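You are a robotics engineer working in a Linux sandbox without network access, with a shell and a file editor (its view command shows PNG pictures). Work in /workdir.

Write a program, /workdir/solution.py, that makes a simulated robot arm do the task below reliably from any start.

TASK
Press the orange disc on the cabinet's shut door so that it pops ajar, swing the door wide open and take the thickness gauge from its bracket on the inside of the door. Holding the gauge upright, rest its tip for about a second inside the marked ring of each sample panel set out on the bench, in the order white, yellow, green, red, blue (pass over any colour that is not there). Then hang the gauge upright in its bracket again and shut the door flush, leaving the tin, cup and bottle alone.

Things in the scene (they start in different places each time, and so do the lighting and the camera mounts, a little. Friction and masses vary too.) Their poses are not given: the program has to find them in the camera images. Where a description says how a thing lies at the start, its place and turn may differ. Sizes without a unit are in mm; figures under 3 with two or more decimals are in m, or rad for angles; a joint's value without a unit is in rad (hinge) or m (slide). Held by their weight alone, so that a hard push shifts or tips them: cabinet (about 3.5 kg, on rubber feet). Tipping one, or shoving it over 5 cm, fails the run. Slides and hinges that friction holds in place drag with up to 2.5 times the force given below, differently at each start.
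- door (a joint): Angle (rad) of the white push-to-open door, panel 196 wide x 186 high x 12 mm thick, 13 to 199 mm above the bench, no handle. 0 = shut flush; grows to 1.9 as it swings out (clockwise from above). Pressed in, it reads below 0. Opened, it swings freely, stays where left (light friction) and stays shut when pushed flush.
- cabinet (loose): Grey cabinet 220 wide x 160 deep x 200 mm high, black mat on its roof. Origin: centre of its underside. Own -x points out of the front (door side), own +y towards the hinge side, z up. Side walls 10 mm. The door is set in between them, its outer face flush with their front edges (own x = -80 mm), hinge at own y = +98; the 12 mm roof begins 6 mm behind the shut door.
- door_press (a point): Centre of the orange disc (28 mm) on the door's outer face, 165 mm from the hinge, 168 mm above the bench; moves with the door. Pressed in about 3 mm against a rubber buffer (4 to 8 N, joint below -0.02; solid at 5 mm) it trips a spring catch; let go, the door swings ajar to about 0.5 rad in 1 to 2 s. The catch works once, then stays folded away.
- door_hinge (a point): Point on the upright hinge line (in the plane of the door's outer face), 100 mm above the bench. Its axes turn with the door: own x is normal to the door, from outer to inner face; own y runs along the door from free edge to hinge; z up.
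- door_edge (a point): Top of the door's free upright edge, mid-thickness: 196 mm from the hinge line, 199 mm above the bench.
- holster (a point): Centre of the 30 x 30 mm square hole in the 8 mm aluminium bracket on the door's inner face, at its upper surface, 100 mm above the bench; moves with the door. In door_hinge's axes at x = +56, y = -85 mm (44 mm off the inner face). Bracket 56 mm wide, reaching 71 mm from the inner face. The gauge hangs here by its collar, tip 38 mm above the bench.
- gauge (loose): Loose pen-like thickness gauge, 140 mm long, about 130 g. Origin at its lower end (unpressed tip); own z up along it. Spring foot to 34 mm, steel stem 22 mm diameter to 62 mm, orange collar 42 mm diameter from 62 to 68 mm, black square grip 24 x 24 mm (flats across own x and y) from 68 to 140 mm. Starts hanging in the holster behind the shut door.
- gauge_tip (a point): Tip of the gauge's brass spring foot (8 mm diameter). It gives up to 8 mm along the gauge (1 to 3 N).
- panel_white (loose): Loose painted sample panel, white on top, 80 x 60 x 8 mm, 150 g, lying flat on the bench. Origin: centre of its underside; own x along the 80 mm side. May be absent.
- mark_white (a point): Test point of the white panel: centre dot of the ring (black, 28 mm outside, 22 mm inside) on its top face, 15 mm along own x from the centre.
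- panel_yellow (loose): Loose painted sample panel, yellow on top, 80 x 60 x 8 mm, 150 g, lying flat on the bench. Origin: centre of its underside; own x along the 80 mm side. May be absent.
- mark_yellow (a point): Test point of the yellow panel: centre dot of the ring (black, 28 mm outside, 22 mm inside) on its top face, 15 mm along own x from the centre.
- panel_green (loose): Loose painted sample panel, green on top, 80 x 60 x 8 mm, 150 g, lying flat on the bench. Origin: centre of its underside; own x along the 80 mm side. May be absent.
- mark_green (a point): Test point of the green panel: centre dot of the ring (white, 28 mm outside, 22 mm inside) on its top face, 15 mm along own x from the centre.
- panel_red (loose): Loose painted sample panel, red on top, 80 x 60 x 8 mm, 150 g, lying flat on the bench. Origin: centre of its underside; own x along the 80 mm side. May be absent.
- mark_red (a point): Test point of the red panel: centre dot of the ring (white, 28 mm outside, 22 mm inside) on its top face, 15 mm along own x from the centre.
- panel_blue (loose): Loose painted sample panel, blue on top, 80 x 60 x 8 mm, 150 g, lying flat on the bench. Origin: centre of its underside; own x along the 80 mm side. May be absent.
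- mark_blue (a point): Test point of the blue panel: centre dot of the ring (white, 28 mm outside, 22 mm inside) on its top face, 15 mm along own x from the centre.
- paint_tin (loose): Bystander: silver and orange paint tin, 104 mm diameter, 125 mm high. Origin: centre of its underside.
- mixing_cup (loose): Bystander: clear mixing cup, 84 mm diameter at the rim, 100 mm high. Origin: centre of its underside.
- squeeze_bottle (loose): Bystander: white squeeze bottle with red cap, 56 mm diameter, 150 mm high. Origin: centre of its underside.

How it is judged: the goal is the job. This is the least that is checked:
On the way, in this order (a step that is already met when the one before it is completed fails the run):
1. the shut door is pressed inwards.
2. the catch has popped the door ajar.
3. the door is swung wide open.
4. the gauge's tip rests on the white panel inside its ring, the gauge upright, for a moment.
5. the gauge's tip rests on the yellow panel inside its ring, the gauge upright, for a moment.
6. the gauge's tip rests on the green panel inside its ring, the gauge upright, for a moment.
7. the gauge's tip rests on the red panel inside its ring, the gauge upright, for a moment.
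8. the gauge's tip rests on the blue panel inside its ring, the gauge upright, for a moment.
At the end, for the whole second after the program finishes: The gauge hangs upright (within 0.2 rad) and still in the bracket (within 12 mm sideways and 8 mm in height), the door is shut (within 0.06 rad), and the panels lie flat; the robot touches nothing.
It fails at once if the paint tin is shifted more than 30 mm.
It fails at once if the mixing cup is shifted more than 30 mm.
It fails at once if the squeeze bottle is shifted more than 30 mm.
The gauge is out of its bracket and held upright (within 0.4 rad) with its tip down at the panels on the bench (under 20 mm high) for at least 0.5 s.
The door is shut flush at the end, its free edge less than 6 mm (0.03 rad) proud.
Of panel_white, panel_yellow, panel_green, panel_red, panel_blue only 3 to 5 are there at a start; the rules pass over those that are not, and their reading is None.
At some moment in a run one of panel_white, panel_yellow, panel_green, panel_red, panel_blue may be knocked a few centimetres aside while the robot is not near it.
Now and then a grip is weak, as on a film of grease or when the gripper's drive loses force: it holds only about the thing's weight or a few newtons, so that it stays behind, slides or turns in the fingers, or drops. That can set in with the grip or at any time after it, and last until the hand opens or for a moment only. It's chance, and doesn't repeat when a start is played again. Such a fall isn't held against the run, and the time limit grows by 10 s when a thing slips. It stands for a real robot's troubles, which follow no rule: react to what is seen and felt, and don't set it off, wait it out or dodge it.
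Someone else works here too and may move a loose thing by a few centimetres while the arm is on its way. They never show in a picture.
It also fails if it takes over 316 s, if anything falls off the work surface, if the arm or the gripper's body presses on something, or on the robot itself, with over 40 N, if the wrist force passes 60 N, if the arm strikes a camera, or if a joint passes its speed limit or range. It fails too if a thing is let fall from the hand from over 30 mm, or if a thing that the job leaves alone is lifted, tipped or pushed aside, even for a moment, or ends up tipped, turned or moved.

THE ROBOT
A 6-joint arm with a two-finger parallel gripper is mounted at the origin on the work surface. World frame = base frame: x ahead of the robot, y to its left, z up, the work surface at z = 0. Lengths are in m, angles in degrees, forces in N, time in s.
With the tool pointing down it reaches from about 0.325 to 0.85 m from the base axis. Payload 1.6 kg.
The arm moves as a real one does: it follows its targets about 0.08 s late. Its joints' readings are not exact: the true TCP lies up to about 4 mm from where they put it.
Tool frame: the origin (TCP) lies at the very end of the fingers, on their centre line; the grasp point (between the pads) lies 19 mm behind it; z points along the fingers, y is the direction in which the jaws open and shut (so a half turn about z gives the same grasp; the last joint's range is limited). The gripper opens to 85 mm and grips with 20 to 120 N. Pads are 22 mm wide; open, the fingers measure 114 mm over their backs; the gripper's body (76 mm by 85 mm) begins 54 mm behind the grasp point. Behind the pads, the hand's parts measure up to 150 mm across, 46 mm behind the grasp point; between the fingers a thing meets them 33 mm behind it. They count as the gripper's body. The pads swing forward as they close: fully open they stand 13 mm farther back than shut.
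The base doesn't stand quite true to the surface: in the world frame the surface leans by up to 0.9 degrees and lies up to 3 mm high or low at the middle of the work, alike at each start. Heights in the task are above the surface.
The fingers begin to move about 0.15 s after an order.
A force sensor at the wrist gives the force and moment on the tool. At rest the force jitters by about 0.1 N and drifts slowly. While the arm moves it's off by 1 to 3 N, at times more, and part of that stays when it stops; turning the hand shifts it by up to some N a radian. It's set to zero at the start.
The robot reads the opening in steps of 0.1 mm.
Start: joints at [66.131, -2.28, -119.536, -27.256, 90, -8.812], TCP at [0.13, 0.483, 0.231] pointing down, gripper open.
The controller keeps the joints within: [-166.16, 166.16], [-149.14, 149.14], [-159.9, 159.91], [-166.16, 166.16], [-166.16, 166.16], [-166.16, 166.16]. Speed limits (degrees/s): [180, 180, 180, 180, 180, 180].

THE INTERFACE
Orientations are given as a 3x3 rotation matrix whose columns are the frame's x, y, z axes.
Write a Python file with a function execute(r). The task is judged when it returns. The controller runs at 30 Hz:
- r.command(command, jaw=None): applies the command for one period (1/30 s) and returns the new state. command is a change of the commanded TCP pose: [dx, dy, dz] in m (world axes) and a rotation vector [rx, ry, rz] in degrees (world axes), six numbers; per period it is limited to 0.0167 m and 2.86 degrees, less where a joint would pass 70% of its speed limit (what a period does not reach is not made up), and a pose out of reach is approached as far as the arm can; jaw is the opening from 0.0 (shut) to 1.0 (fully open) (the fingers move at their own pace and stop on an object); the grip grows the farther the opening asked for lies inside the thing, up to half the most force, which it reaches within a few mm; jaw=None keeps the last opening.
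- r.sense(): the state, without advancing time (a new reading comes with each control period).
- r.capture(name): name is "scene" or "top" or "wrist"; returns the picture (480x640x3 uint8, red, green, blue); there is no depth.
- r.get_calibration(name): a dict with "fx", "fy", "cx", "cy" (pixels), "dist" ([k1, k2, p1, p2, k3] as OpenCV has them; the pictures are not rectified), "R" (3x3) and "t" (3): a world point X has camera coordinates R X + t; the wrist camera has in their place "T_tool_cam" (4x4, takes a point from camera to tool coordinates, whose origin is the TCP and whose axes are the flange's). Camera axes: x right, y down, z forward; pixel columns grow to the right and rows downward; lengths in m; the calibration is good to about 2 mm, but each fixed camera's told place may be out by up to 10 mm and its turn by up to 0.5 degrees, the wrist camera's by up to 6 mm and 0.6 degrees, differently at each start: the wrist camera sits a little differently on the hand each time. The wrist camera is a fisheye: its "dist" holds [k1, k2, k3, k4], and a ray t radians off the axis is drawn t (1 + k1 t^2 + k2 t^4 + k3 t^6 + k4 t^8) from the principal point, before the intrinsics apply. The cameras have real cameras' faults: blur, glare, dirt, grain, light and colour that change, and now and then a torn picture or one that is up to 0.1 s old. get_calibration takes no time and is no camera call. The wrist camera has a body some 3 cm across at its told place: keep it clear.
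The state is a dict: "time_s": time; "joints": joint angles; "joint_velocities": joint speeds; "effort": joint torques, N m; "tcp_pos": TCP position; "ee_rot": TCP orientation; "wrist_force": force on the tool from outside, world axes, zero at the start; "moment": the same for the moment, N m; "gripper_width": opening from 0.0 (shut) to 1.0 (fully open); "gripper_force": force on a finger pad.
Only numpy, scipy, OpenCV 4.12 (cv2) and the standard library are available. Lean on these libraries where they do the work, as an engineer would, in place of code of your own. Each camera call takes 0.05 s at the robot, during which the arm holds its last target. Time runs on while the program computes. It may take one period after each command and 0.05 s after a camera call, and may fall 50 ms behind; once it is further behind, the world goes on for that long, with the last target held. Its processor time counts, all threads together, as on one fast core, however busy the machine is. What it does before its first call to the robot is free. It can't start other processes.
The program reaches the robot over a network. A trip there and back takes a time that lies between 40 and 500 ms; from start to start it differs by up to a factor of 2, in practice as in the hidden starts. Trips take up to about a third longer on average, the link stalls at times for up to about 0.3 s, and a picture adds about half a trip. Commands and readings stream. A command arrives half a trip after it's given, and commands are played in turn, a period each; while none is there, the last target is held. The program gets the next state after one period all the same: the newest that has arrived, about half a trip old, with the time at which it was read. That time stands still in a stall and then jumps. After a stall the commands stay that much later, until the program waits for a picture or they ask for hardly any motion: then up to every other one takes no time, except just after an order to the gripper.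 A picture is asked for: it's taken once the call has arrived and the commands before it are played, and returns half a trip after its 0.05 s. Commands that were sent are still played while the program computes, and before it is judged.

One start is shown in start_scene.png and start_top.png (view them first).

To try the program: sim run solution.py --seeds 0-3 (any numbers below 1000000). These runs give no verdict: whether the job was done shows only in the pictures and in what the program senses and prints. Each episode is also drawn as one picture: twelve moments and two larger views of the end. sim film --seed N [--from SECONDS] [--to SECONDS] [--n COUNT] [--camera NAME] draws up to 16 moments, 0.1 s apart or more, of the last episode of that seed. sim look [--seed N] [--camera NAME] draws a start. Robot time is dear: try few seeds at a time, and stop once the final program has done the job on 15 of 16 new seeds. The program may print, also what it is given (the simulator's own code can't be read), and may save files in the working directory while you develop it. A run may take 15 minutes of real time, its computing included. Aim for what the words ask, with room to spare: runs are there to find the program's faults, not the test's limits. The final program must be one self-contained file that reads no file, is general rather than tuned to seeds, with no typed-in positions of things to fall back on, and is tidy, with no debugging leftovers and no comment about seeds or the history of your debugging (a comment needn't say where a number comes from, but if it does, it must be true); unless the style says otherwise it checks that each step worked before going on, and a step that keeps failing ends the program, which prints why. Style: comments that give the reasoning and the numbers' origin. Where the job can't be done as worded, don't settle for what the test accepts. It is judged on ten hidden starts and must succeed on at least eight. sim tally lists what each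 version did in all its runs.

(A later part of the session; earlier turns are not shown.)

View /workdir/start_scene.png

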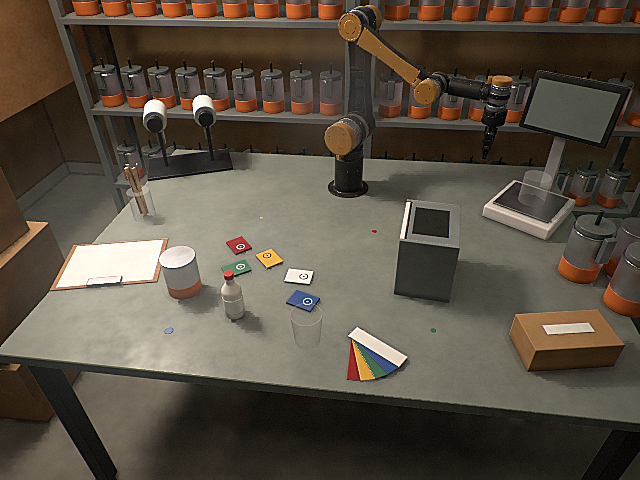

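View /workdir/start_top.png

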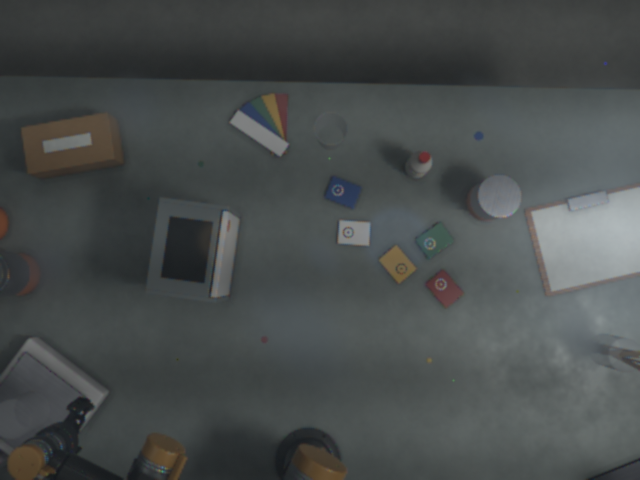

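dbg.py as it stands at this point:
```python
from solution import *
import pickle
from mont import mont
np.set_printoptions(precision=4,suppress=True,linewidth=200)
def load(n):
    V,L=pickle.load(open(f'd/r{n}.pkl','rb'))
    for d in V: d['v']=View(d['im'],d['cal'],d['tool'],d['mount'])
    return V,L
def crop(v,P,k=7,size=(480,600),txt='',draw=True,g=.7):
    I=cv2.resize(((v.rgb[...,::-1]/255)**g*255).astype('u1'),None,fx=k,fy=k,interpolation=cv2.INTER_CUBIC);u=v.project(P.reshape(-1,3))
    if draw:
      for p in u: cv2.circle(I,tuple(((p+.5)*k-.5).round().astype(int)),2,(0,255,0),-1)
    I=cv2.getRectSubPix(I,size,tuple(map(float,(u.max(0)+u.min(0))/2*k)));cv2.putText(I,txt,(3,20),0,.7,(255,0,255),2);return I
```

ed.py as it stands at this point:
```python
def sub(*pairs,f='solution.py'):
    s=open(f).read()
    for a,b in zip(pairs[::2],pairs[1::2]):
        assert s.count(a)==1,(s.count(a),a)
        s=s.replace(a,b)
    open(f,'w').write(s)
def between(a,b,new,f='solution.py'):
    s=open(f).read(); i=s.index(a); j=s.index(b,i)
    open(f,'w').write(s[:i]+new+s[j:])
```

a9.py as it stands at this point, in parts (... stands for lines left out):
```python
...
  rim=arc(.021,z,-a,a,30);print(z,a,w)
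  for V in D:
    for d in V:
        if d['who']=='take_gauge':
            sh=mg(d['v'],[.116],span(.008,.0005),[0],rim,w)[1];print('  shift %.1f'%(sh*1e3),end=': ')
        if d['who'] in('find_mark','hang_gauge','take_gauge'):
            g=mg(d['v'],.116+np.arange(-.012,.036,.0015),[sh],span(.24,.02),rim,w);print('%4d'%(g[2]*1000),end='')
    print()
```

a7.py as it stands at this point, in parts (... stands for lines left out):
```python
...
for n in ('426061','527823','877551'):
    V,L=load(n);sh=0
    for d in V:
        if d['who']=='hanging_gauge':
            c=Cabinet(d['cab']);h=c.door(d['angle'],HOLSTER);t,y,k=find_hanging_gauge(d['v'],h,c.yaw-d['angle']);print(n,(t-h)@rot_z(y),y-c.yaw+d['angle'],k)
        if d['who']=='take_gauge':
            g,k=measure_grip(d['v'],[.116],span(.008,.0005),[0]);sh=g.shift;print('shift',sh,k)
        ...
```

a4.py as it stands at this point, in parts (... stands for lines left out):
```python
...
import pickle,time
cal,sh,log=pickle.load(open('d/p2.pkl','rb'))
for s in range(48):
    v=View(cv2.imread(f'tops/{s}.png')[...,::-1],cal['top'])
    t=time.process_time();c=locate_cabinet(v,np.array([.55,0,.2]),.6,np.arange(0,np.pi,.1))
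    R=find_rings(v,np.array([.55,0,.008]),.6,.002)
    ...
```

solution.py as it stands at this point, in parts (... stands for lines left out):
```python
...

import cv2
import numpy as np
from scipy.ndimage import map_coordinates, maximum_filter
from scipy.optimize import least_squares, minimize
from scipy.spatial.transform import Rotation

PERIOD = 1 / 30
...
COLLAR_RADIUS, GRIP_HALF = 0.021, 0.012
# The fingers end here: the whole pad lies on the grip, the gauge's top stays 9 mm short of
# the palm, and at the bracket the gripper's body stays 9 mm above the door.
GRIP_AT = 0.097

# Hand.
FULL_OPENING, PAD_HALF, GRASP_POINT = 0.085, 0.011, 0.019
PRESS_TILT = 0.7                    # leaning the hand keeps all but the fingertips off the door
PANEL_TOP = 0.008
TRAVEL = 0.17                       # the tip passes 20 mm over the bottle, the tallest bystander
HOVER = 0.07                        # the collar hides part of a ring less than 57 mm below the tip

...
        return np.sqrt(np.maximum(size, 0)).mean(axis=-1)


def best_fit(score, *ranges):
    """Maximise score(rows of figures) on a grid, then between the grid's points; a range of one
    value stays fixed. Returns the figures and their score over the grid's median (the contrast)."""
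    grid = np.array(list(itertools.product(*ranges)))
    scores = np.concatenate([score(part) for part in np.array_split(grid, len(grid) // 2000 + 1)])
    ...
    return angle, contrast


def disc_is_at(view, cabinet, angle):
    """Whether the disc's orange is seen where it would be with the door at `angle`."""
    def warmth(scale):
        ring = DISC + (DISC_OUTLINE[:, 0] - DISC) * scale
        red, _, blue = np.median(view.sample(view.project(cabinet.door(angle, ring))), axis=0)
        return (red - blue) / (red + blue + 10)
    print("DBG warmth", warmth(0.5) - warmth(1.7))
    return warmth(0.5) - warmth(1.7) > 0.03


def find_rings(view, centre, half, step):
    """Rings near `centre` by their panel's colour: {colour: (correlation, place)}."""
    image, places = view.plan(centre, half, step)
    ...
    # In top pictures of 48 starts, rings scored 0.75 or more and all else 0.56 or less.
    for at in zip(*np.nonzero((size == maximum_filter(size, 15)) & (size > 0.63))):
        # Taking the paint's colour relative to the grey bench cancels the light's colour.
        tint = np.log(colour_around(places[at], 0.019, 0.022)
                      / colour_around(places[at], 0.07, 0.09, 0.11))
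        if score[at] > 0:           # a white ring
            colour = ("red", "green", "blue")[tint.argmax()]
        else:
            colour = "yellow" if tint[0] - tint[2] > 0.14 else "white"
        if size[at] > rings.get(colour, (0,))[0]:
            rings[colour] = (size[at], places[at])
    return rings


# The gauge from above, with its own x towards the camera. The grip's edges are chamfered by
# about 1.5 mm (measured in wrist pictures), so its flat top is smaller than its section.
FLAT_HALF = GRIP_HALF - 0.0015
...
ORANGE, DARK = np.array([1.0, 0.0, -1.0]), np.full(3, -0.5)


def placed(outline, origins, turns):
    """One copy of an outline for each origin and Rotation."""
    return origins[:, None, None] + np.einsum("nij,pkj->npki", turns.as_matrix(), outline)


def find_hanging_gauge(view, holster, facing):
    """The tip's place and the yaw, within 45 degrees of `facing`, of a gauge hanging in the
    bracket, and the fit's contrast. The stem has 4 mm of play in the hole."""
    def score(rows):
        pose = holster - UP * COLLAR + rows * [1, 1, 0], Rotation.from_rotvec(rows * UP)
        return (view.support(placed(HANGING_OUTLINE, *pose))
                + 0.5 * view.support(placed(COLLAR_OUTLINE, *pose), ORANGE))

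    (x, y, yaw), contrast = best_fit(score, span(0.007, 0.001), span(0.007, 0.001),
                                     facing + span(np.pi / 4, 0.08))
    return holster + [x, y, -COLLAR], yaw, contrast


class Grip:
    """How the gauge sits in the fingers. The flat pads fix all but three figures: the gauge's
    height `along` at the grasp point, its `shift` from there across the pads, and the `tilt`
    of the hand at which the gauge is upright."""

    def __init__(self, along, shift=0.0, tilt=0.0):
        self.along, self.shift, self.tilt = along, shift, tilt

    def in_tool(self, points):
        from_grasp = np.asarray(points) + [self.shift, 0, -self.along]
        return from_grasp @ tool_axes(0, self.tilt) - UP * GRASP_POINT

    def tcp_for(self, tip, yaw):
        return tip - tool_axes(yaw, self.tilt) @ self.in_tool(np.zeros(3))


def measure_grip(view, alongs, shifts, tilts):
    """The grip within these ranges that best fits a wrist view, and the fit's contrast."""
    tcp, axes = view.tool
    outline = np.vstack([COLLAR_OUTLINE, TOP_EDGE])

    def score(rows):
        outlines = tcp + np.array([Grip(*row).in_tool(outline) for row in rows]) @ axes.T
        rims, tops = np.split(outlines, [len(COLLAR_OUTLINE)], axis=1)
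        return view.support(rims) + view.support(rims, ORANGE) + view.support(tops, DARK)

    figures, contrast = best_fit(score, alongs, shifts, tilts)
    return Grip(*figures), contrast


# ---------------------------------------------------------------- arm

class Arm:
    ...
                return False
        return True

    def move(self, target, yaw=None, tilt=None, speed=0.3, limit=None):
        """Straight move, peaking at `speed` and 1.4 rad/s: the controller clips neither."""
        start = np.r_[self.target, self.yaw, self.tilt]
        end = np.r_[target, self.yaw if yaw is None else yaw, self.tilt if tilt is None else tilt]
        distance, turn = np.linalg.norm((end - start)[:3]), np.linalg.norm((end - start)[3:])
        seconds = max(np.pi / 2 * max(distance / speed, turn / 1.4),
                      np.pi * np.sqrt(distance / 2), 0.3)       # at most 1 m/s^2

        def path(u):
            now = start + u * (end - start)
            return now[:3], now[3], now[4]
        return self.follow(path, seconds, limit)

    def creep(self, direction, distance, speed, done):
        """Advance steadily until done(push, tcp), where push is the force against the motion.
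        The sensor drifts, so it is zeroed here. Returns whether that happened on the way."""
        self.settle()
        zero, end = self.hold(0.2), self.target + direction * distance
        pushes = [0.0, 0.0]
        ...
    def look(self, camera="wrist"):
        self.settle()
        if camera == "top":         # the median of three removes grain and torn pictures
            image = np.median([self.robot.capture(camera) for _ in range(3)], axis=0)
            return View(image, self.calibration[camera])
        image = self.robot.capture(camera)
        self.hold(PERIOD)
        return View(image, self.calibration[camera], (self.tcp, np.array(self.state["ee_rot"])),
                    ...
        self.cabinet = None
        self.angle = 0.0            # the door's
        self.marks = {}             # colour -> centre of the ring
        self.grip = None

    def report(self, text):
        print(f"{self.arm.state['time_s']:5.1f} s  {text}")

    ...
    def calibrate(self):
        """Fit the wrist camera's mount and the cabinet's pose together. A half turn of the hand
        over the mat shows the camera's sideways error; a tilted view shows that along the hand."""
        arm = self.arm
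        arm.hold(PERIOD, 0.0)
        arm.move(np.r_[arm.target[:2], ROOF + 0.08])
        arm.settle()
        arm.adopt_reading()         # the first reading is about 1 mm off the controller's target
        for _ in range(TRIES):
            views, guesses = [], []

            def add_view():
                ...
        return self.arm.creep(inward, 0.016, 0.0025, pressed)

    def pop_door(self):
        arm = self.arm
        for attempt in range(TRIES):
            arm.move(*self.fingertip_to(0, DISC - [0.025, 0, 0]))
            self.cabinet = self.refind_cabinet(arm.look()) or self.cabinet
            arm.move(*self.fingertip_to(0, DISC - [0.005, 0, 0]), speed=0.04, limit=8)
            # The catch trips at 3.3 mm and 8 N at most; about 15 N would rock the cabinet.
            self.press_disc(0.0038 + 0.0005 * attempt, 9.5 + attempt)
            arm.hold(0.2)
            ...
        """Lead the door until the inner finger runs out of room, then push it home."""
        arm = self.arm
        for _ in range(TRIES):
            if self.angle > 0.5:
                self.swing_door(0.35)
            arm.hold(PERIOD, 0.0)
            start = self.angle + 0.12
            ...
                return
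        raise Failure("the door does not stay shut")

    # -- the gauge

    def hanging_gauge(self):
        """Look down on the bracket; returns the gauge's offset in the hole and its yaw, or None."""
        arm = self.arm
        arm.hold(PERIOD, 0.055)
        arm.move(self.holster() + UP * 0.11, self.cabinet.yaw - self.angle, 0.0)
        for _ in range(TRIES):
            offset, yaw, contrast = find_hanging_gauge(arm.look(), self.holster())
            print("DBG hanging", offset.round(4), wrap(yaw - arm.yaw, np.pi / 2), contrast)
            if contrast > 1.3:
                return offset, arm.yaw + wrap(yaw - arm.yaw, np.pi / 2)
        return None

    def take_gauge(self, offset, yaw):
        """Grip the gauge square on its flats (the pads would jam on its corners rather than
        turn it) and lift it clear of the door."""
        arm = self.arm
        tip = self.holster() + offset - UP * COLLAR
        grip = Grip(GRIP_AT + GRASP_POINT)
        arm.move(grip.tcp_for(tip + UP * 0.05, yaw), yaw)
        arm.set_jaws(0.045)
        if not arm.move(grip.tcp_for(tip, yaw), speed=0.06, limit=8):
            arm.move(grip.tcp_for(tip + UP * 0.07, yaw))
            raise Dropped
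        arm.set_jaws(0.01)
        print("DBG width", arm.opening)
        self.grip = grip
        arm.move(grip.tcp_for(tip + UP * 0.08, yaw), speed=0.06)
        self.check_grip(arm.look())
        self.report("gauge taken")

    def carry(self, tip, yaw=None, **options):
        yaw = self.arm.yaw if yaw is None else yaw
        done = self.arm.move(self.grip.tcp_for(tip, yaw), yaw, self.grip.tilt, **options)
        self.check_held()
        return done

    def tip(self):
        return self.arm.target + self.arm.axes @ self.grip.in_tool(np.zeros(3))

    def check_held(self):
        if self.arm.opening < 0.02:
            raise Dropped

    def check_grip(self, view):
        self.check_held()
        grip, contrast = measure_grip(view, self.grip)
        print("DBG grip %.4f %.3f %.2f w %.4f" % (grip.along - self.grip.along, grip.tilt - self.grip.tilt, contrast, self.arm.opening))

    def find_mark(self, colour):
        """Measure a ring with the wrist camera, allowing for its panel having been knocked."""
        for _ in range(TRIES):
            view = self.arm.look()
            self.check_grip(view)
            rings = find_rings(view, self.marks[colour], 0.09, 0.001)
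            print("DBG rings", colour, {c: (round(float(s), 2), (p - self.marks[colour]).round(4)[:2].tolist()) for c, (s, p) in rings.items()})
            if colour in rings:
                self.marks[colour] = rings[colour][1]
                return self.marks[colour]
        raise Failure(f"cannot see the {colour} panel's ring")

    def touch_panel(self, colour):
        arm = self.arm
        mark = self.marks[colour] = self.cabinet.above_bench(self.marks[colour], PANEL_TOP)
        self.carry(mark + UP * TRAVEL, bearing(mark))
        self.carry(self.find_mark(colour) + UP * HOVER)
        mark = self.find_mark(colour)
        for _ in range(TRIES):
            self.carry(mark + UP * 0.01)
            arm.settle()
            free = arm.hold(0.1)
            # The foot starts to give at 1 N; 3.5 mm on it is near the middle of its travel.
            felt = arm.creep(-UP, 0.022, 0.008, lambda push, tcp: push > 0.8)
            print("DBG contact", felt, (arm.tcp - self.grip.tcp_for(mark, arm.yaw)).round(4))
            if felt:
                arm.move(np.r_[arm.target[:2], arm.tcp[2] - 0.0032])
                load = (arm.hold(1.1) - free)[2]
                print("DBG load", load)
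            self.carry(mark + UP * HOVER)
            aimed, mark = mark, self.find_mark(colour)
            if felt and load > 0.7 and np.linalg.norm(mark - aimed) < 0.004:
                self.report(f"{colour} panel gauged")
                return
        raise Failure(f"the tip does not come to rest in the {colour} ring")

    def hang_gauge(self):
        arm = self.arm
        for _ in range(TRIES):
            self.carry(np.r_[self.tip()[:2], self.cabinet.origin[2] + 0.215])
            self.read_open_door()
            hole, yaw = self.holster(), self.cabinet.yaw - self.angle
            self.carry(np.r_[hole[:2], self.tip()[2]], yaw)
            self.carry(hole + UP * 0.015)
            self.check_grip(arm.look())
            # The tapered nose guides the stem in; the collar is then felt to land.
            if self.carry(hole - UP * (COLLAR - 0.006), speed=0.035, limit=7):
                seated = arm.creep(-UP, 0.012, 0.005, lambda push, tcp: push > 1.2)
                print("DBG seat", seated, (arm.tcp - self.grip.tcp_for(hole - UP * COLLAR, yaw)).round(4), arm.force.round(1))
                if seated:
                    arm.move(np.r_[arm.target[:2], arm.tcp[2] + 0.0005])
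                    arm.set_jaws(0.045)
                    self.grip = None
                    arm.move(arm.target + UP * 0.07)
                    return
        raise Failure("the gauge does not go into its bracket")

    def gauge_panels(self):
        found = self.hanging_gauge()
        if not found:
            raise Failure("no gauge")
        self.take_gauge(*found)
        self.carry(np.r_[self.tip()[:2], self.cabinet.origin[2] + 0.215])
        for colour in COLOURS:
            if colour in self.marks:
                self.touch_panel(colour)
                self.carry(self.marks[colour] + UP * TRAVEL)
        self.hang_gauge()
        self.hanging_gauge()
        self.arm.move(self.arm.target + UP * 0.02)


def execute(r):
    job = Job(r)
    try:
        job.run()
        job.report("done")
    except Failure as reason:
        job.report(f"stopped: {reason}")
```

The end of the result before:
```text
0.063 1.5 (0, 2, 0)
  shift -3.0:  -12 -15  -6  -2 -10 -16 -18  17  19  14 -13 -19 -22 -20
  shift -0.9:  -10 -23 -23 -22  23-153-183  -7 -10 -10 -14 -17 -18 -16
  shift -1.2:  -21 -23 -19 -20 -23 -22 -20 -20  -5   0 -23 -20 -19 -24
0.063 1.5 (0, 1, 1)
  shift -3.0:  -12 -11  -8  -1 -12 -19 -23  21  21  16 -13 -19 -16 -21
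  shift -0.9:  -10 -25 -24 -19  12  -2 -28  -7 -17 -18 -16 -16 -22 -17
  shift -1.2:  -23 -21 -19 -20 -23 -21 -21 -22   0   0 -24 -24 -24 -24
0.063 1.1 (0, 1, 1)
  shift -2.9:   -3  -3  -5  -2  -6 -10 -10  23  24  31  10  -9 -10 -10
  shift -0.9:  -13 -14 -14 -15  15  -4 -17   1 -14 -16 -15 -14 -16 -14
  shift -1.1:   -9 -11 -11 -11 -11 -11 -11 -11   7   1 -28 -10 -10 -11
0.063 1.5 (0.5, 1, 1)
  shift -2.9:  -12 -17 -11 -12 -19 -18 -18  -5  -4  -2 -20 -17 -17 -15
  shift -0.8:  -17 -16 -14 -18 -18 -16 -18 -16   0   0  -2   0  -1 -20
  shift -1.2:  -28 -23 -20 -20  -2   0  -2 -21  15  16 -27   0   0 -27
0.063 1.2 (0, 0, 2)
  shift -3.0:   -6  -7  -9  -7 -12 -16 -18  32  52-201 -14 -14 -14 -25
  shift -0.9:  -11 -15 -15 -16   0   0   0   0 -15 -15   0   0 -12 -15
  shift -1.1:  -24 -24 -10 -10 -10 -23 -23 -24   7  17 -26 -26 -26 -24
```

```bash
cd /workdir; cat > a9.py <<'E'
from dbg import *
D=[load(n)[0] for n in ('426061','527823','877551','249617')]
def across(z,s=1): return line((GRIP_HALF,-.011*s,z),(GRIP_HALF,.011*s,z),8)
for V,sh in zip(D,(-.0029,-.0008,-.0012,0)):
  for d in [d for d in V if d['who'] in('find_mark','_gp') and d['grip']][:2]:
    tcp,axes=d['tool'];zs=np.arange(.06,.1,.001)
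    o=tcp+np.array([Grip(.116,sh).in_tool(across(z)) for z in zs])@axes.T
    px,n=d['v'].edges(o);g=(d['v'].sample(px-.6*n)-d['v'].sample(px+.6*n)).mean((1,2))
    print([(round(zs[i]*1e3),round(g[i])) for i in range(1,39) if abs(g[i])>max(abs(g[i-1]),abs(g[i+1]),4)])
rim=arc(.021,.063,-1.5,1.5,24)
def mg(view,alongs,shifts,tilts,w):
    tcp,axes=view.tool;outline=np.vstack([rim,TOP_EDGE,across(.069),across(.078,-1),across(.083)])
    def score(rows):
        o=tcp+np.array([Grip(*row).in_tool(outline) for row in rows])@axes.T
        r,t,b=np.split(o,[24,34],axis=1)
        return w[0]*view.support(r)+w[1]*view.support(r,np.array([1,-.5,-.5]))+view.support(t,DARK)+w[2]*view.support(b,DARK)
    return best_fit(score,alongs,shifts,tilts)[0]
for w in ((.5,1,1.5),(0,1.5,1.5),(.5,1,3)):
  print(w)
  for V in D[:3]:
    for d in V:
        if d['who']=='take_gauge':
            sh=mg(d['v'],[.116],span(.008,.0005),[0],w)[1];print('  shift %.1f'%(sh*1e3),end=': ')
        if d['who'] in('find_mark','hang_gauge','take_gauge'):
            g=mg(d['v'],.116+np.arange(-.012,.036,.0015),[sh],span(.24,.02),w);print('%4d'%(g[2]*1000),end='')
    print()
E
python a9.py
```

```text
[(70, -9), (78, 12), (85, -13)]
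[(70, -8), (78, 12), (85, -13)]
[(62, -6), (68, -10), (77, 16), (84, -14)]
[(68, -10), (78, 17), (84, -16)]
[(66, -40), (77, 31), (85, -30)]
[(66, -39), (77, 32), (85, -30)]
[(69, -22), (78, 23), (86, -20)]
[(69, -22), (78, 23), (86, -21)]
(0.5, 1, 1.5)
  shift -3.2:    4  -3  -7  -7  -7  -5  -6   1  -1  -2  -5  -5  -5   3
  shift -0.9:   -4  -4  -1  -4  -7  -6  -7  -4  -1  -1   0   0   0   0
  shift -1.2:   -3  -6  -6  -6  -2  -1  -1  -9   1  -1  -6  -1  -1  -3
(0, 1.5, 1.5)
  shift -3.3:    5   0  -1   0  -1  -4  -6   7   6   2  -3  -4  -4   5
  shift -0.9:   -1  -2  -1  -1  -4  -3  -3  -2  -3  -3   0   0   0   0
  shift -1.2:   -3  -2  -3  -2  -3  -2  -4  -2  -2  -1  -4  -5  -2  -2
(0.5, 1, 3)
  shift -3.4:    4  -4  -6  -5  -7  -8  -6   1   0  -2  -6  -5  -5   0
  shift -0.9:   -2  -2   0  -1  -5  -5  -5  -3  -1  -2   0   0   0   0
  shift -1.2:   -3  -4  -3  -3  -2  -2  -1  -5   0   0  -5   0   0  -3
```

```bash
cd /workdir; python - <<'E'
from ed import *
between('# The gauge from above','def placed','''# The gauge from above, with its own x towards the camera. Measured in wrist pictures: the
# grip's edges are chamfered by 1.5 mm, and an orange stripe runs round it from 78 to 84 mm.
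FLAT_HALF = GRIP_HALF - 0.0015
RIM = arc(COLLAR_RADIUS, COLLAR + 0.001, -1.5, 1.5, 24)
# These three edges run so that the black lies to their left.
BANDS = np.vstack([line((GRIP_HALF, -0.011 * way, z), (GRIP_HALF, 0.011 * way, z), 8)
                   for z, way in ((0.069, 1), (0.078, -1), (0.083, 1))])
TOP_FACE = np.vstack([rectangle(FLAT_HALF, FLAT_HALF, GAUGE_TOP, 6),
                      rectangle(GRIP_HALF, GRIP_HALF, GAUGE_TOP - 0.0015, 6)])
# Of the held gauge's top, only this part of the far edge stands out against the bench.
TOP_EDGE = line((-FLAT_HALF, 0.01, GAUGE_TOP), (-FLAT_HALF, -0.005, GAUGE_TOP), 10)
ORANGE, DARK = np.array([1.0, -0.5, -0.5]), np.full(3, -0.5)


''')
between('def find_hanging_gauge','class Grip','''def find_hanging_gauge(view, holster, facing):
    """The tip's place and the yaw, within 45 degrees of `facing`, of the gauge in the bracket,
    or None if the collar's orange is not there. The stem has 4 mm of play in the hole."""
    def score(rows):
        pose = holster - UP * COLLAR + rows * [1, 1, 0], Rotation.from_rotvec(rows * UP)
        return (view.support(placed(TOP_FACE, *pose)) + 0.7 * view.support(placed(RIM, *pose), ORANGE)
                + 0.5 * view.support(placed(BANDS, *pose), DARK))

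    (x, y, yaw), _ = best_fit(score, span(0.006, 0.001), span(0.006, 0.001),
                              facing + span(np.pi / 4, 0.08))
    tip = holster + [x, y, -COLLAR]
    collar, bracket = (tip + arc(radius, COLLAR_TOP, facing - 1.5, facing + 1.5, 24)[:, 0]
                       for radius in (0.018, 0.027))
    return (tip, yaw) if view.is_orange(collar, bracket) else None


def find_lying_gauge(view, centre, half, step, headings):
    """Score, collar's place and heading (towards the tip) of the best match for the gauge on
    its side: a dark bar, lighter on both flanks, with an orange crosspiece at one end."""
    image, places = view.plan(centre, half, step)
    image = np.maximum(image, 0) + 10
    light, warmth = np.log(image.mean(axis=2)), np.log(image[..., 0] / image[..., 2])

    def mean_over(values, mask):
        return cv2.filter2D(values, -1, mask / mask.sum(), borderType=cv2.BORDER_REPLICATE)

    matches = []
    for heading in headings:
        x, y = plane_grid(0.08, step, heading)
        beside_grip = abs(x + 0.048) < 0.024
        grip = beside_grip & (abs(y) < GRIP_HALF)
        flanks = [mean_over(light, beside_grip & (abs(y - side) < 0.005)) for side in (-0.018, 0.018)]
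        dark = np.minimum(*flanks) - mean_over(light, grip)
        collar = mean_over(warmth, (abs(x) < 0.004) & (abs(y) < COLLAR_RADIUS))
        stem = (abs(x - 0.02) < 0.012) & (abs(y) < 0.009)
        orange = collar - np.maximum(mean_over(warmth, grip), mean_over(warmth, stem))
        score = np.sqrt(np.maximum(dark, 0) * np.maximum(orange, 0)) * in_reach(places)
        at = np.unravel_index(score.argmax(), score.shape)
        matches.append((score[at], places[at], heading))
    return max(matches, key=lambda match: match[0])


''')
between('def measure_grip','# ------','''def measure_grip(view, alongs, shifts, tilts):
    """The grip within these ranges that best fits a wrist view, and the fit's contrast."""
    tcp, axes = view.tool
    outline = np.vstack([RIM, BANDS, TOP_EDGE])

    def score(rows):
        outlines = tcp + np.array([Grip(*row).in_tool(outline) for row in rows]) @ axes.T
        rims, bands, tops = np.split(outlines, [len(RIM), len(RIM) + len(BANDS)], axis=1)
        return 1.5 * (view.support(rims, ORANGE) + view.support(bands, DARK)) + view.support(tops, DARK)

    figures, contrast = best_fit(score, alongs, shifts, tilts)
    return Grip(*figures), contrast


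''')
between('def disc_is_at','def find_rings','''def disc_is_at(view, cabinet, angle):
    disc, door = (cabinet.door(angle, DISC + (DISC_OUTLINE[:, 0] - DISC) * scale) for scale in (0.5, 1.7))
    return view.is_orange(disc, door)


''')
sub('''

def best_fit''','''
    def is_orange(self, points, ground):
        """Whether `points` look clearly warmer than the white or grey `ground` beside them."""
        def warmth(places):
            red, _, blue = self.sample(self.project(places)).mean(axis=0)
            return (red - blue) / (red + blue + 10)
        print("DBG warmth %.3f" % (warmth(points) - warmth(ground)))
        return warmth(points) - warmth(ground) > 0.04


def best_fit''',
'''        tint = np.log(colour_around(places[at], 0.019, 0.022)
                      / colour_around(places[at], 0.07, 0.09, 0.11))
''','''        paint = np.log(colour_around(places[at], 0.019, 0.022))
        tint = paint - np.log(colour_around(places[at], 0.07, 0.09, 0.11))
''','''        else:
            colour = "yellow" if tint[0] - tint[2] > 0.14 else "white"
''','''        else:                       # burnt-out white looks warm only beside a bluish bench
            colour = "yellow" if min(tint[0] - tint[2], paint[0] - paint[2]) > 0.12 else "white"
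''')
between('    def move(','    def creep','''    def move(self, target, yaw=None, tilt=None, speed=0.3, limit=None):
        """Move round the base rather than past it, so that long moves stay in reach. The peaks
        (`speed`, 1.4 rad/s) are below what the controller would clip."""
        start = np.r_[np.hypot(*self.target[:2]), bearing(self.target), self.target[2], self.yaw, self.tilt]
        end = np.r_[np.hypot(*target[:2]), bearing(target), target[2],
                    self.yaw if yaw is None else yaw, self.tilt if tilt is None else tilt]
        distance = np.linalg.norm((end - start)[:3] * [1, max(start[0], end[0]), 1])
        turn = np.linalg.norm((end - start)[3:])
        seconds = max(np.pi / 2 * max(distance / speed, turn / 1.4),
                      np.pi * np.sqrt(distance / 2), 0.3)       # at most 1 m/s^2

        def path(u):
            radius, angle, z, *hand = start + u * (end - start)
            return np.array([radius * np.cos(angle), radius * np.sin(angle), z]), *hand
        return self.follow(path, seconds, limit)

''')
sub('''            image = np.median([self.robot.capture(camera) for _ in range(3)], axis=0)
''','''            image = np.median([self.robot.capture(camera) for _ in range(3)], axis=0)
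            self.hold(PERIOD)
''','''        self.grip = None

    def report''','''        self.grip = None            # None while the hand is empty
        self.last_held = None       # where the gauge was last felt in the hand
        # Over its starting place the hand hides nothing from the top camera.
        self.parking = np.r_[self.arm.target[:2], CLEAR + 0.06]

    def report''','''        arm.move(np.r_[arm.target[:2], ROOF + 0.08])
''','''        arm.move(self.parking)
''','''TRAVEL = 0.17 ''','''CLEAR = 0.225                       # 25 mm over the cabinet and its door
TRAVEL = 0.17 ''',
'''        arm = self.arm
        for _ in range(TRIES):
            spot = self.cabinet.door(self.angle, [0.13, -0.1, 0.235])
            if self.grip:
                spot = self.grip.tcp_for(spot - UP * 0.02, self.cabinet.yaw - self.angle)
            arm.move(spot, self.cabinet.yaw - self.angle + np.pi / 2 + 0.5)
''','''        arm = self.arm
        height = CLEAR + (self.grip.along - GRASP_POINT if self.grip else 0.01)
        arm.move(self.cabinet.above_bench(arm.target, height))
        for _ in range(TRIES):
            arm.move(self.cabinet.door(self.angle, [0.13, -0.1, height]),
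                     self.cabinet.yaw - self.angle + np.pi / 2 + 0.5, 0.0)
''','''            if self.angle > 0.5:
''','''            if self.angle > 0.45:
''','''GRIP_AT = 0.097
''','''GRIP_AT = 0.097
# Lying on its collar and the end of its grip, the gauge points its tip up by this much.
LYING_PITCH = np.arcsin((COLLAR_RADIUS - GRIP_HALF) / (GAUGE_TOP - COLLAR_TOP))
''','''PANEL_TOP = 0.008
''','''PICK_TILT = 0.95                    # the gripper's body then stays 20 mm above the bench
PANEL_TOP = 0.008
''')
between('    # -- the gauge','def execute','''    # -- the gauge

    def tip(self):
        return self.arm.target + self.arm.axes @ self.grip.in_tool(np.zeros(3))

    def check_held(self):
        if self.arm.opening < 1.5 * GRIP_HALF:
            raise Dropped
        self.last_held = self.arm.target

    def carry(self, tip, yaw=None, **options):
        """Move the upright gauge's tip to a point."""
        yaw = self.arm.yaw if yaw is None else yaw
        done = self.arm.move(self.grip.tcp_for(tip, yaw), yaw, self.grip.tilt, **options)
        self.check_held()
        return done

    def grip_has_moved(self, view):
        """Compare the gauge in a wrist view with the known grip, and take up a change that a
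        second picture confirms. The limits are about four times the measurement's scatter."""
        nominal = GRIP_AT + GRASP_POINT
        for confirming in (False, True):
            view = self.arm.look() if confirming else view
            self.check_held()
            grip, contrast = measure_grip(view, nominal + np.arange(-0.012, 0.042, 0.0015),
                                          [self.grip.shift], span(0.3, 0.02))
            print("DBG grip %.1f %.3f %.2f" % (1e3 * (grip.along - self.grip.along), grip.tilt - self.grip.tilt, contrast))
            if contrast < 1.5 or (abs(grip.along - self.grip.along) < 0.003
                                  and abs(grip.tilt - self.grip.tilt) < 0.03):
                return False
        self.grip = grip
        return True

    def hanging_gauge(self):
        """Look down on the bracket: the gauge's tip and yaw, or None if it is not there."""
        arm = self.arm
        arm.hold(PERIOD, 0.055)
        arm.move(self.holster() + UP * 0.11, self.cabinet.yaw - self.angle, 0.0)
        for _ in range(2):
            found = find_hanging_gauge(arm.look(), self.holster(), arm.yaw)
            if found:
                print("DBG hanging", (found[0] - self.holster()).round(4), round(found[1] - arm.yaw, 3))
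                return found
        return None

    def take_gauge(self, tip, yaw):
        """Grip the gauge square on its flats (the pads would jam on its corners rather than
        turn it) and draw it out of the bracket."""
        arm, grip = self.arm, Grip(GRIP_AT + GRASP_POINT)
        arm.move(grip.tcp_for(tip + UP * 0.055, yaw), yaw)
        arm.set_jaws(0.045)
        if not arm.move(grip.tcp_for(tip, yaw), speed=0.06, limit=8):
            raise Dropped
        arm.set_jaws(0.01)
        self.check_held()
        # While the collar still rests on the bracket, only the shift across the pads is unknown.
        self.grip, _ = measure_grip(arm.look(), [grip.along], span(0.006, 0.0005), [0.0])
        print("DBG width %.4f shift %.4f" % (arm.opening, self.grip.shift))
        # The first stop leaves the nose in the hole, where a sliding gauge can do no harm.
        for lift in (0.035, 0.08):
            self.carry(self.tip() * [1, 1, 0] + UP * (tip[2] + lift), speed=0.06)
            if self.grip_has_moved(arm.look()):
                raise Slipped
        self.carry(self.cabinet.above_bench(self.tip(), CLEAR))
        self.report("gauge taken")

    def hang_gauge(self):
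        arm = self.arm
        # A gauge picked off the bench is seen from the side, so its tilt is only known roughly:
        # later tries feel for the hole nearer to and farther from the door.
        upright_grip = abs(self.grip.tilt) < 0.5
        for probe in (0.0, 0.0, 0.0) if upright_grip else (0.0, 0.009, -0.009):
            if np.linalg.norm((self.tip() - self.holster())[:2]) > 0.015:
                self.read_open_door()
                self.check_held()
                self.carry(self.cabinet.above_bench(self.holster(), CLEAR), self.cabinet.yaw - self.angle)
            hole = self.cabinet.door(self.angle, HOLSTER + [probe, 0, 0])
            self.carry(np.r_[hole[:2], min(self.tip()[2], hole[2] + 0.045)])
            if upright_grip:
                self.grip_has_moved(arm.look())
            self.carry(np.r_[hole[:2], min(self.tip()[2], hole[2] + 0.012)])
            # The tapered nose guides the stem in; the collar is then felt to land.
            if self.carry(hole - UP * (COLLAR - 0.007), speed=0.03, limit=6):
                arm.creep(-UP, 0.012, 0.005, lambda push, tcp: push > 1.2)
            short = (arm.tcp - self.grip.tcp_for(hole - UP * COLLAR, arm.yaw))[2]
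            print("DBG seat %.4f" % short, arm.force.round(1))
            if short < 0.012:
                arm.move(np.r_[arm.target[:2], arm.tcp[2] + 0.0005])
                arm.set_jaws(0.045)
                self.grip = None
                arm.move(self.cabinet.above_bench(arm.target, CLEAR))
                return
            self.read_open_door()
        raise Failure("the gauge does not go into its bracket")

    # -- the panels

    def find_mark(self, colour):
        """Measure a ring with the wrist camera, allowing for its panel having been knocked."""
        for _ in range(TRIES):
            view = self.arm.look()
            if self.grip_has_moved(view):
                raise Slipped
            rings = find_rings(view, self.marks[colour], 0.14, 0.001)
            print("DBG rings", colour, {c: (round(float(s), 2), (p - self.marks[colour]).round(4)[:2].tolist()) for c, (s, p) in rings.items()})
            if colour in rings:
                self.marks[colour] = self.cabinet.above_bench(rings[colour][1], PANEL_TOP)
                return self.marks[colour]
            # The hand hides the bench on the side away from the camera: draw back that way.
            self.carry(self.cabinet.above_bench(self.tip(), TRAVEL + PANEL_TOP))
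            self.carry(self.tip() - self.arm.axes[:, 0] * 0.045)
        raise Failure(f"cannot see the {colour} panel's ring")

    def hover(self, mark, height):
        """Across at the present height, then down: never slanting through a bystander."""
        if np.linalg.norm((mark - self.tip())[:2]) > 0.02:
            self.carry(np.r_[mark[:2], self.tip()[2]], bearing(mark))
        self.carry(mark + UP * height)

    def rest_tip(self, mark):
        """Rest the tip on a mark for a second; returns whether the foot's spring was felt."""
        arm = self.arm
        if not self.carry(mark + UP * 0.012, speed=0.08, limit=5):
            return False
        arm.settle()
        free = arm.hold(0.1)
        if not arm.creep(-UP, 0.024, 0.008, lambda push, tcp: push > 0.8):
            return False
        print("DBG contact", (arm.tcp - self.grip.tcp_for(mark, arm.yaw)).round(4)[2])
        # The foot starts to give at 1 N; 3 mm on from there it is near the middle of its travel.
        arm.move(np.r_[arm.target[:2], arm.tcp[2] - 0.003])
        load = (arm.hold(1.0) - free)[2]
        print("DBG load %.2f" % load)
        return load > 0.7

    def gauge_panel(self, colour):
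        self.marks[colour] = self.cabinet.above_bench(self.marks[colour], PANEL_TOP)
        self.hover(self.marks[colour], TRAVEL)
        mark = self.find_mark(colour)
        for _ in range(TRIES + 2):
            self.hover(mark, HOVER)
            aim = self.find_mark(colour)
            if np.linalg.norm(aim - self.tip() + UP * HOVER) > 0.01:
                mark = aim          # the panel was moved on the way down
                continue
            felt = self.rest_tip(aim)
            self.carry(aim + UP * HOVER)
            mark = self.find_mark(colour)
            if felt and np.linalg.norm(mark - aim) < 0.004:
                self.report(f"{colour} panel gauged")
                return
        raise Failure(f"the tip does not come to rest in the {colour} ring")

    # -- a fallen gauge

    def look_at_lying_gauge(self, place, heading, yaw):
        """Collar and heading of the lying gauge, from the wrist camera straight above it."""
        arm = self.arm
        above = place - rot_z(heading)[:, 0] * 0.02 - rot_z(yaw)[:, 0] * 0.075
        arm.move(self.cabinet.above_bench(above, arm.target[2]), yaw, 0.0)
        arm.move(self.cabinet.above_bench(above, TRAVEL))
        view = arm.look()
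        place = self.cabinet.above_bench(place, COLLAR_RADIUS)
        _, place, heading = find_lying_gauge(view, place, 0.12, 0.002, heading + span(0.5, 0.1))
        score, place, heading = find_lying_gauge(view, place, 0.09, 0.001, heading + span(0.12, 0.02))
        print("DBG lying", score, place, heading)
        if score < 0.08:
            raise Dropped
        return place, heading

    def clear_spot(self):
        """Where to lay the gauge, tip pointing round the base, for the leaning hand to reach
        it: near the base (bystanders stand farther out), away from panels, door and cabinet."""
        marks = np.array(list(self.marks.values()))
        walls = np.vstack([self.cabinet.door(self.angle, DOOR_OUTLINE[:, 0]), self.holster(),
                           self.cabinet.world(rectangle(0.08, 0.11, 0, 6)[:, 0])])

        def room(spot):
            forward = rot_z(bearing(spot) + np.pi / 2)[:, 0]
            gauge, hand = (spot + np.linspace(back, 0.07, 12)[:, None] * forward for back in (-0.09, -0.25))
            # A panel reaches 63 mm from its mark, the hand 75 mm from its middle.
            return min(cdist(gauge[:, :2], marks[:, :2]).min() - 0.063 - 2 * GRIP_HALF,
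                       cdist(hand[:, :2], walls[:, :2]).min() - 0.075)

        return max((rot_z(angle)[:, 0] * radius for angle in span(0.8, 0.05)
                    for radius in np.arange(0.4, 0.56, 0.025)), key=room)

    def pick_up_fallen_gauge(self):
        """Pick the gauge up so that it can be held upright. That takes a hand leaning far over
        along the gauge, for which there may be no room where it fell: so it is first moved,
        with the hand upright, to a clear spot."""
        arm = self.arm
        arm.move(np.r_[arm.target[:2], self.parking[2]])
        arm.move(self.parking, bearing(self.parking))
        view = arm.look("top")
        near = self.cabinet.above_bench(self.last_held, COLLAR_RADIUS)
        score, place, heading = find_lying_gauge(view, near, 0.45, 0.003, span(np.pi, 0.1))
        print("DBG fallen", score, place, heading)
        if score < 0.05:
            raise Failure("the gauge is neither in its bracket nor to be seen on the bench")
        rings = find_rings(view, near, 0.6, 0.002)
        self.marks.update({colour: rings[colour][1] for colour in self.marks if colour in rings})

        # Of the two grips a half turn apart, take the one with the camera more towards the
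        # base, where nothing tall stands, if the last joint's range allows.
        turns = wrap(heading + np.array([0, np.pi]) - bearing(place))
        turn = max(turns[abs(turns) < 2.3], key=abs)
        reverse = wrap(bearing(place) + turn - heading)
        place, heading = self.look_at_lying_gauge(place, heading, bearing(place) + turn)
        yaw = arm.yaw + wrap(heading + reverse - arm.yaw)
        # The fingers take the grip just beyond its stripe, and stay above any panel beside it.
        grasp = self.cabinet.above_bench(place - rot_z(heading)[:, 0] * 0.033, PANEL_TOP + 0.003)
        self.grip_lying(grasp, yaw, 0.0)

        spot = self.clear_spot()
        heading = bearing(spot) + np.pi / 2
        grasp = self.cabinet.above_bench(spot - rot_z(heading)[:, 0] * 0.033, PANEL_TOP + 0.003)
        arm.move(np.r_[grasp[:2], arm.target[2]], heading - abs(reverse))
        self.check_held()
        arm.move(grasp + UP * 0.012, speed=0.15)
        arm.creep(-UP, 0.018, 0.008, lambda push, tcp: push > 1.2)
        arm.set_jaws(0.045)
        arm.move(grasp + UP * TRAVEL)

        place, heading = self.look_at_lying_gauge(spot, heading, heading)
        # The grasp point lies 8 mm above the gauge's axis, so the fingertips miss the bench.
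        grip = Grip(0.112, -0.008, PICK_TILT - LYING_PITCH - np.pi / 2)
        to_tip = rot_z(heading) @ [np.cos(LYING_PITCH), 0, np.sin(LYING_PITCH)]
        tip = place + to_tip * (COLLAR + COLLAR_TOP) / 2
        self.grip_lying(tip - tool_axes(heading, PICK_TILT) @ grip.in_tool(np.zeros(3)), heading, PICK_TILT)
        self.grip = grip
        self.report("gauge picked up from the bench")

    def grip_lying(self, tcp, yaw, tilt):
        """Come straight down on the lying gauge, grip it and lift it above everything."""
        arm = self.arm
        arm.move(np.r_[tcp[:2], arm.target[2]], yaw, tilt)
        arm.set_jaws(0.045)
        arm.move(tcp + UP * 0.035, speed=0.15, limit=6)
        arm.creep(-UP, 0.035, 0.015, lambda push, _: push > 3)
        arm.move(np.r_[tcp[:2], max(tcp[2], arm.tcp[2] + 0.001)])
        arm.set_jaws(0.01)
        print("DBG lying grip %.4f" % arm.opening, (arm.tcp - tcp).round(4), arm.force.round(1))
        arm.move(self.cabinet.above_bench(tcp, CLEAR + 0.02), speed=0.2)
        self.check_held()

    def gauge_panels(self):
        """Take the gauge round the panels and hang it up. After a slip it is hung up and
        gripped afresh, as the bracket is the one place where it stays upright by itself; after
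        a drop it is first fetched from the bench. Work goes on at the panel that was next."""
        waiting = [colour for colour in COLOURS if colour in self.marks]
        self.last_held = self.holster()
        for _ in range(4 * TRIES):
            try:
                if not self.grip:
                    found = self.hanging_gauge()
                    if not found:
                        self.pick_up_fallen_gauge()
                    elif not waiting:
                        self.report("gauge hangs in its bracket")
                        return
                    else:
                        self.take_gauge(*found)
                        while waiting:
                            self.gauge_panel(waiting[0])
                            self.carry(self.marks[waiting.pop(0)] + UP * TRAVEL)
                self.hang_gauge()
            except Slipped:
                self.report("the gauge has slipped in the fingers")
            except Dropped:
                self.report("the gauge is not in the hand")
                self.grip = None
                self.arm.set_jaws(0.045)
                self.read_open_door()
        raise Failure("the gauge keeps slipping out of the grip")


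''')
sub('from scipy.spatial.transform','from scipy.spatial.distance import cdist\nfrom scipy.spatial.transform','import map_coordinates, maximum_filter','import maximum_filter')
E
cat > a7.py <<'E'
from dbg import *
import time
for n in ('426061','527823','877551'):
    V,L=load(n);sh=0
    for d in V:
        if d['who']=='hanging_gauge':
            c=Cabinet(d['cab']);h=c.door(d['angle'],HOLSTER);t,y=find_hanging_gauge(d['v'],h,c.yaw-d['angle']);print(n,(t-h)@rot_z(y),y-c.yaw+d['angle'])
V,L=load('249617')
t=time.process_time();print(find_lying_gauge(V[-1]['v'],np.array([.5,0,.021]),.45,.003,span(np.pi,.1)),time.process_time()-t)
for d in V[-5:-1]:
    t=time.process_time();_,p,h=find_lying_gauge(d['v'],np.array([.64,0,.021]),.12,.002,2.9+span(.5,.1));print(find_lying_gauge(d['v'],p,.09,.001,h+span(.12,.02)),time.process_time()-t)
cal,sh,log=pickle.load(open('d/p2.pkl','rb'))
print([(round(float(a[0]),2),a[1][:2].round(2).tolist()) for a in [find_lying_gauge(View(cv2.imread(f'tops/{s}.png')[...,::-1],cal['top']),np.array([.5,-.1+.3*(s%2),.021]),.45,.003,span(np.pi,.1)) for s in range(24)]])
m=np.array([0.0032,-0.0024,0.0035,-0.0071,0.0027,-0.0031]);c=Cabinet([.418,.4415,.0075,1.4602,.0125,0])
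for tag,cam,im,s in sh:
    if cam!='wrist':continue
    v=View(im,cal['wrist'],(s['tcp_pos'],s['ee_rot']),m)
    if tag in('g1','g2','h2'): t,y=find_hanging_gauge(v,c.door(1.75,HOLSTER),c.yaw-1.75);print(tag,t-c.door(1.75,HOLSTER),y-c.yaw+1.75)
    if tag in('g4','g5','g6','p0','p1','h0'): g,k=measure_grip(v,.116+np.arange(-.012,.042,.0015),[0],span(.3,.02));print(tag,g.__dict__,k)
    if tag in('ajar','end'):a=door_angle(v,c,np.vstack([DOOR_OUTLINE,DISC_OUTLINE]),np.arange(-.03,.9,.005));print(tag,a,disc_is_at(v,c,a[0]))
    if tag in('p0',):print(find_rings(v,np.array([.6,-.2,.008]),.14,.001))
E
python a7.py
```

```text
DBG warmth 0.187
426061 [ 0.0007 -0.0013 -0.062 ] 0.07708546257474436
DBG warmth 0.173
426061 [-0.003  -0.0009 -0.062 ] -0.004097209845726368
DBG warmth 0.222
527823 [-0.0003 -0.0011 -0.062 ] -0.17543355833423746
DBG warmth 0.213
527823 [-0.0013  0.0001 -0.062 ] -0.020936442495526286
DBG warmth 0.239
877551 [-0.     -0.0011 -0.062 ] -0.13105683485406616
DBG warmth 0.236
877551 [-0.0012  0.0003 -0.062 ] 0.013138735887811892
(np.float32(0.51449215), array([ 0.635, -0.021,  0.021]), np.float64(2.9000000000000004)) 17.125785102
(np.float32(0.41135982), array([ 0.642, -0.022,  0.021]), np.float64(2.86)) 2.1318578880000025
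(np.float32(0.5512154), array([ 0.644, -0.022,  0.021]), np.float64(2.82)) 1.988914255000001
(np.float32(0.57578266), array([ 0.645, -0.021,  0.021]), np.float64(2.82)) 2.5413326639999987
(np.float32(0.43647835), array([ 0.644, -0.021,  0.021]), np.float64(2.78)) 1.8641510180000012
[(0.33, [0.85, 0.09]), (0.3, [0.84, 0.08]), (0.38, [0.85, 0.08]), (0.38, [0.13, 0.56]), (0.33, [0.84, 0.06]), (0.29, [0.86, 0.09]), (0.37, [0.84, 0.08]), (0.24, [0.85, 0.05]), (0.35, [0.86, 0.08]), (0.32, [0.85, 0.09]), (0.31, [0.88, 0.08]), (0.19, [0.84, 0.06]), (0.36, [0.85, 0.08]), (0.31, [0.85, 0.07]), (0.3, [0.88, 0.08]), (0.31, [0.86, 0.06]), (0.29, [0.84, 0.06]), (0.36, [0.87, 0.06]), (0.34, [0.87, 0.05]), (0.26, [0.84, 0.09]), (0.28, [0.87, 0.09]), (0.2, [0.42, -0.1]), (0.25, [0.83, -0.23]), (0.28, [0.87, 0.07])]
DBG warmth 0.052
ajar (np.float64(0.4980444335937501), np.float64(1.6805943673489356)) True
DBG warmth 0.071
g1 [ 0.     -0.0011 -0.062 ] 0.2240117133072832
DBG warmth 0.146
g2 [ 0.0004 -0.0005 -0.062 ] 0.24016434611255488
g4 {'along': np.float64(0.1321413341164589), 'shift': np.float64(0.0), 'tilt': np.float64(0.06271956324577331)} 2.287733581779017
g5 {'along': np.float64(0.12138785552978515), 'shift': np.float64(0.0), 'tilt': np.float64(-0.025756683349609365)} 2.7209903229868284
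g6 {'along': np.float64(0.12148245811462402), 'shift': np.float64(0.0), 'tilt': np.float64(-0.029092903137207013)} 2.5188928790551777
p0 {'along': np.float64(0.12140835833549499), 'shift': np.float64(0.0), 'tilt': np.float64(-0.03369260787963868)} 3.1679630206865705
{'green': (np.float32(0.91917384), array([ 0.585, -0.28 ,  0.008])), 'blue': (np.float32(0.92634416), array([ 0.663, -0.142,  0.008]))}
p1 {'along': np.float64(0.12118408060073853), 'shift': np.float64(0.0), 'tilt': np.float64(-0.00914465904235842)} 2.896571942796406
h0 {'along': np.float64(0.12125835704803467), 'shift': np.float64(0.0), 'tilt': np.float64(-0.008473911285400412)} 2.655215552411206
DBG warmth 0.123
h2 [-0.0002 -0.0017 -0.062 ] 0.19896990056978736
DBG warmth 0.097
end (np.float64(-0.007841796874999994), np.float64(2.5611931701972286)) True
```

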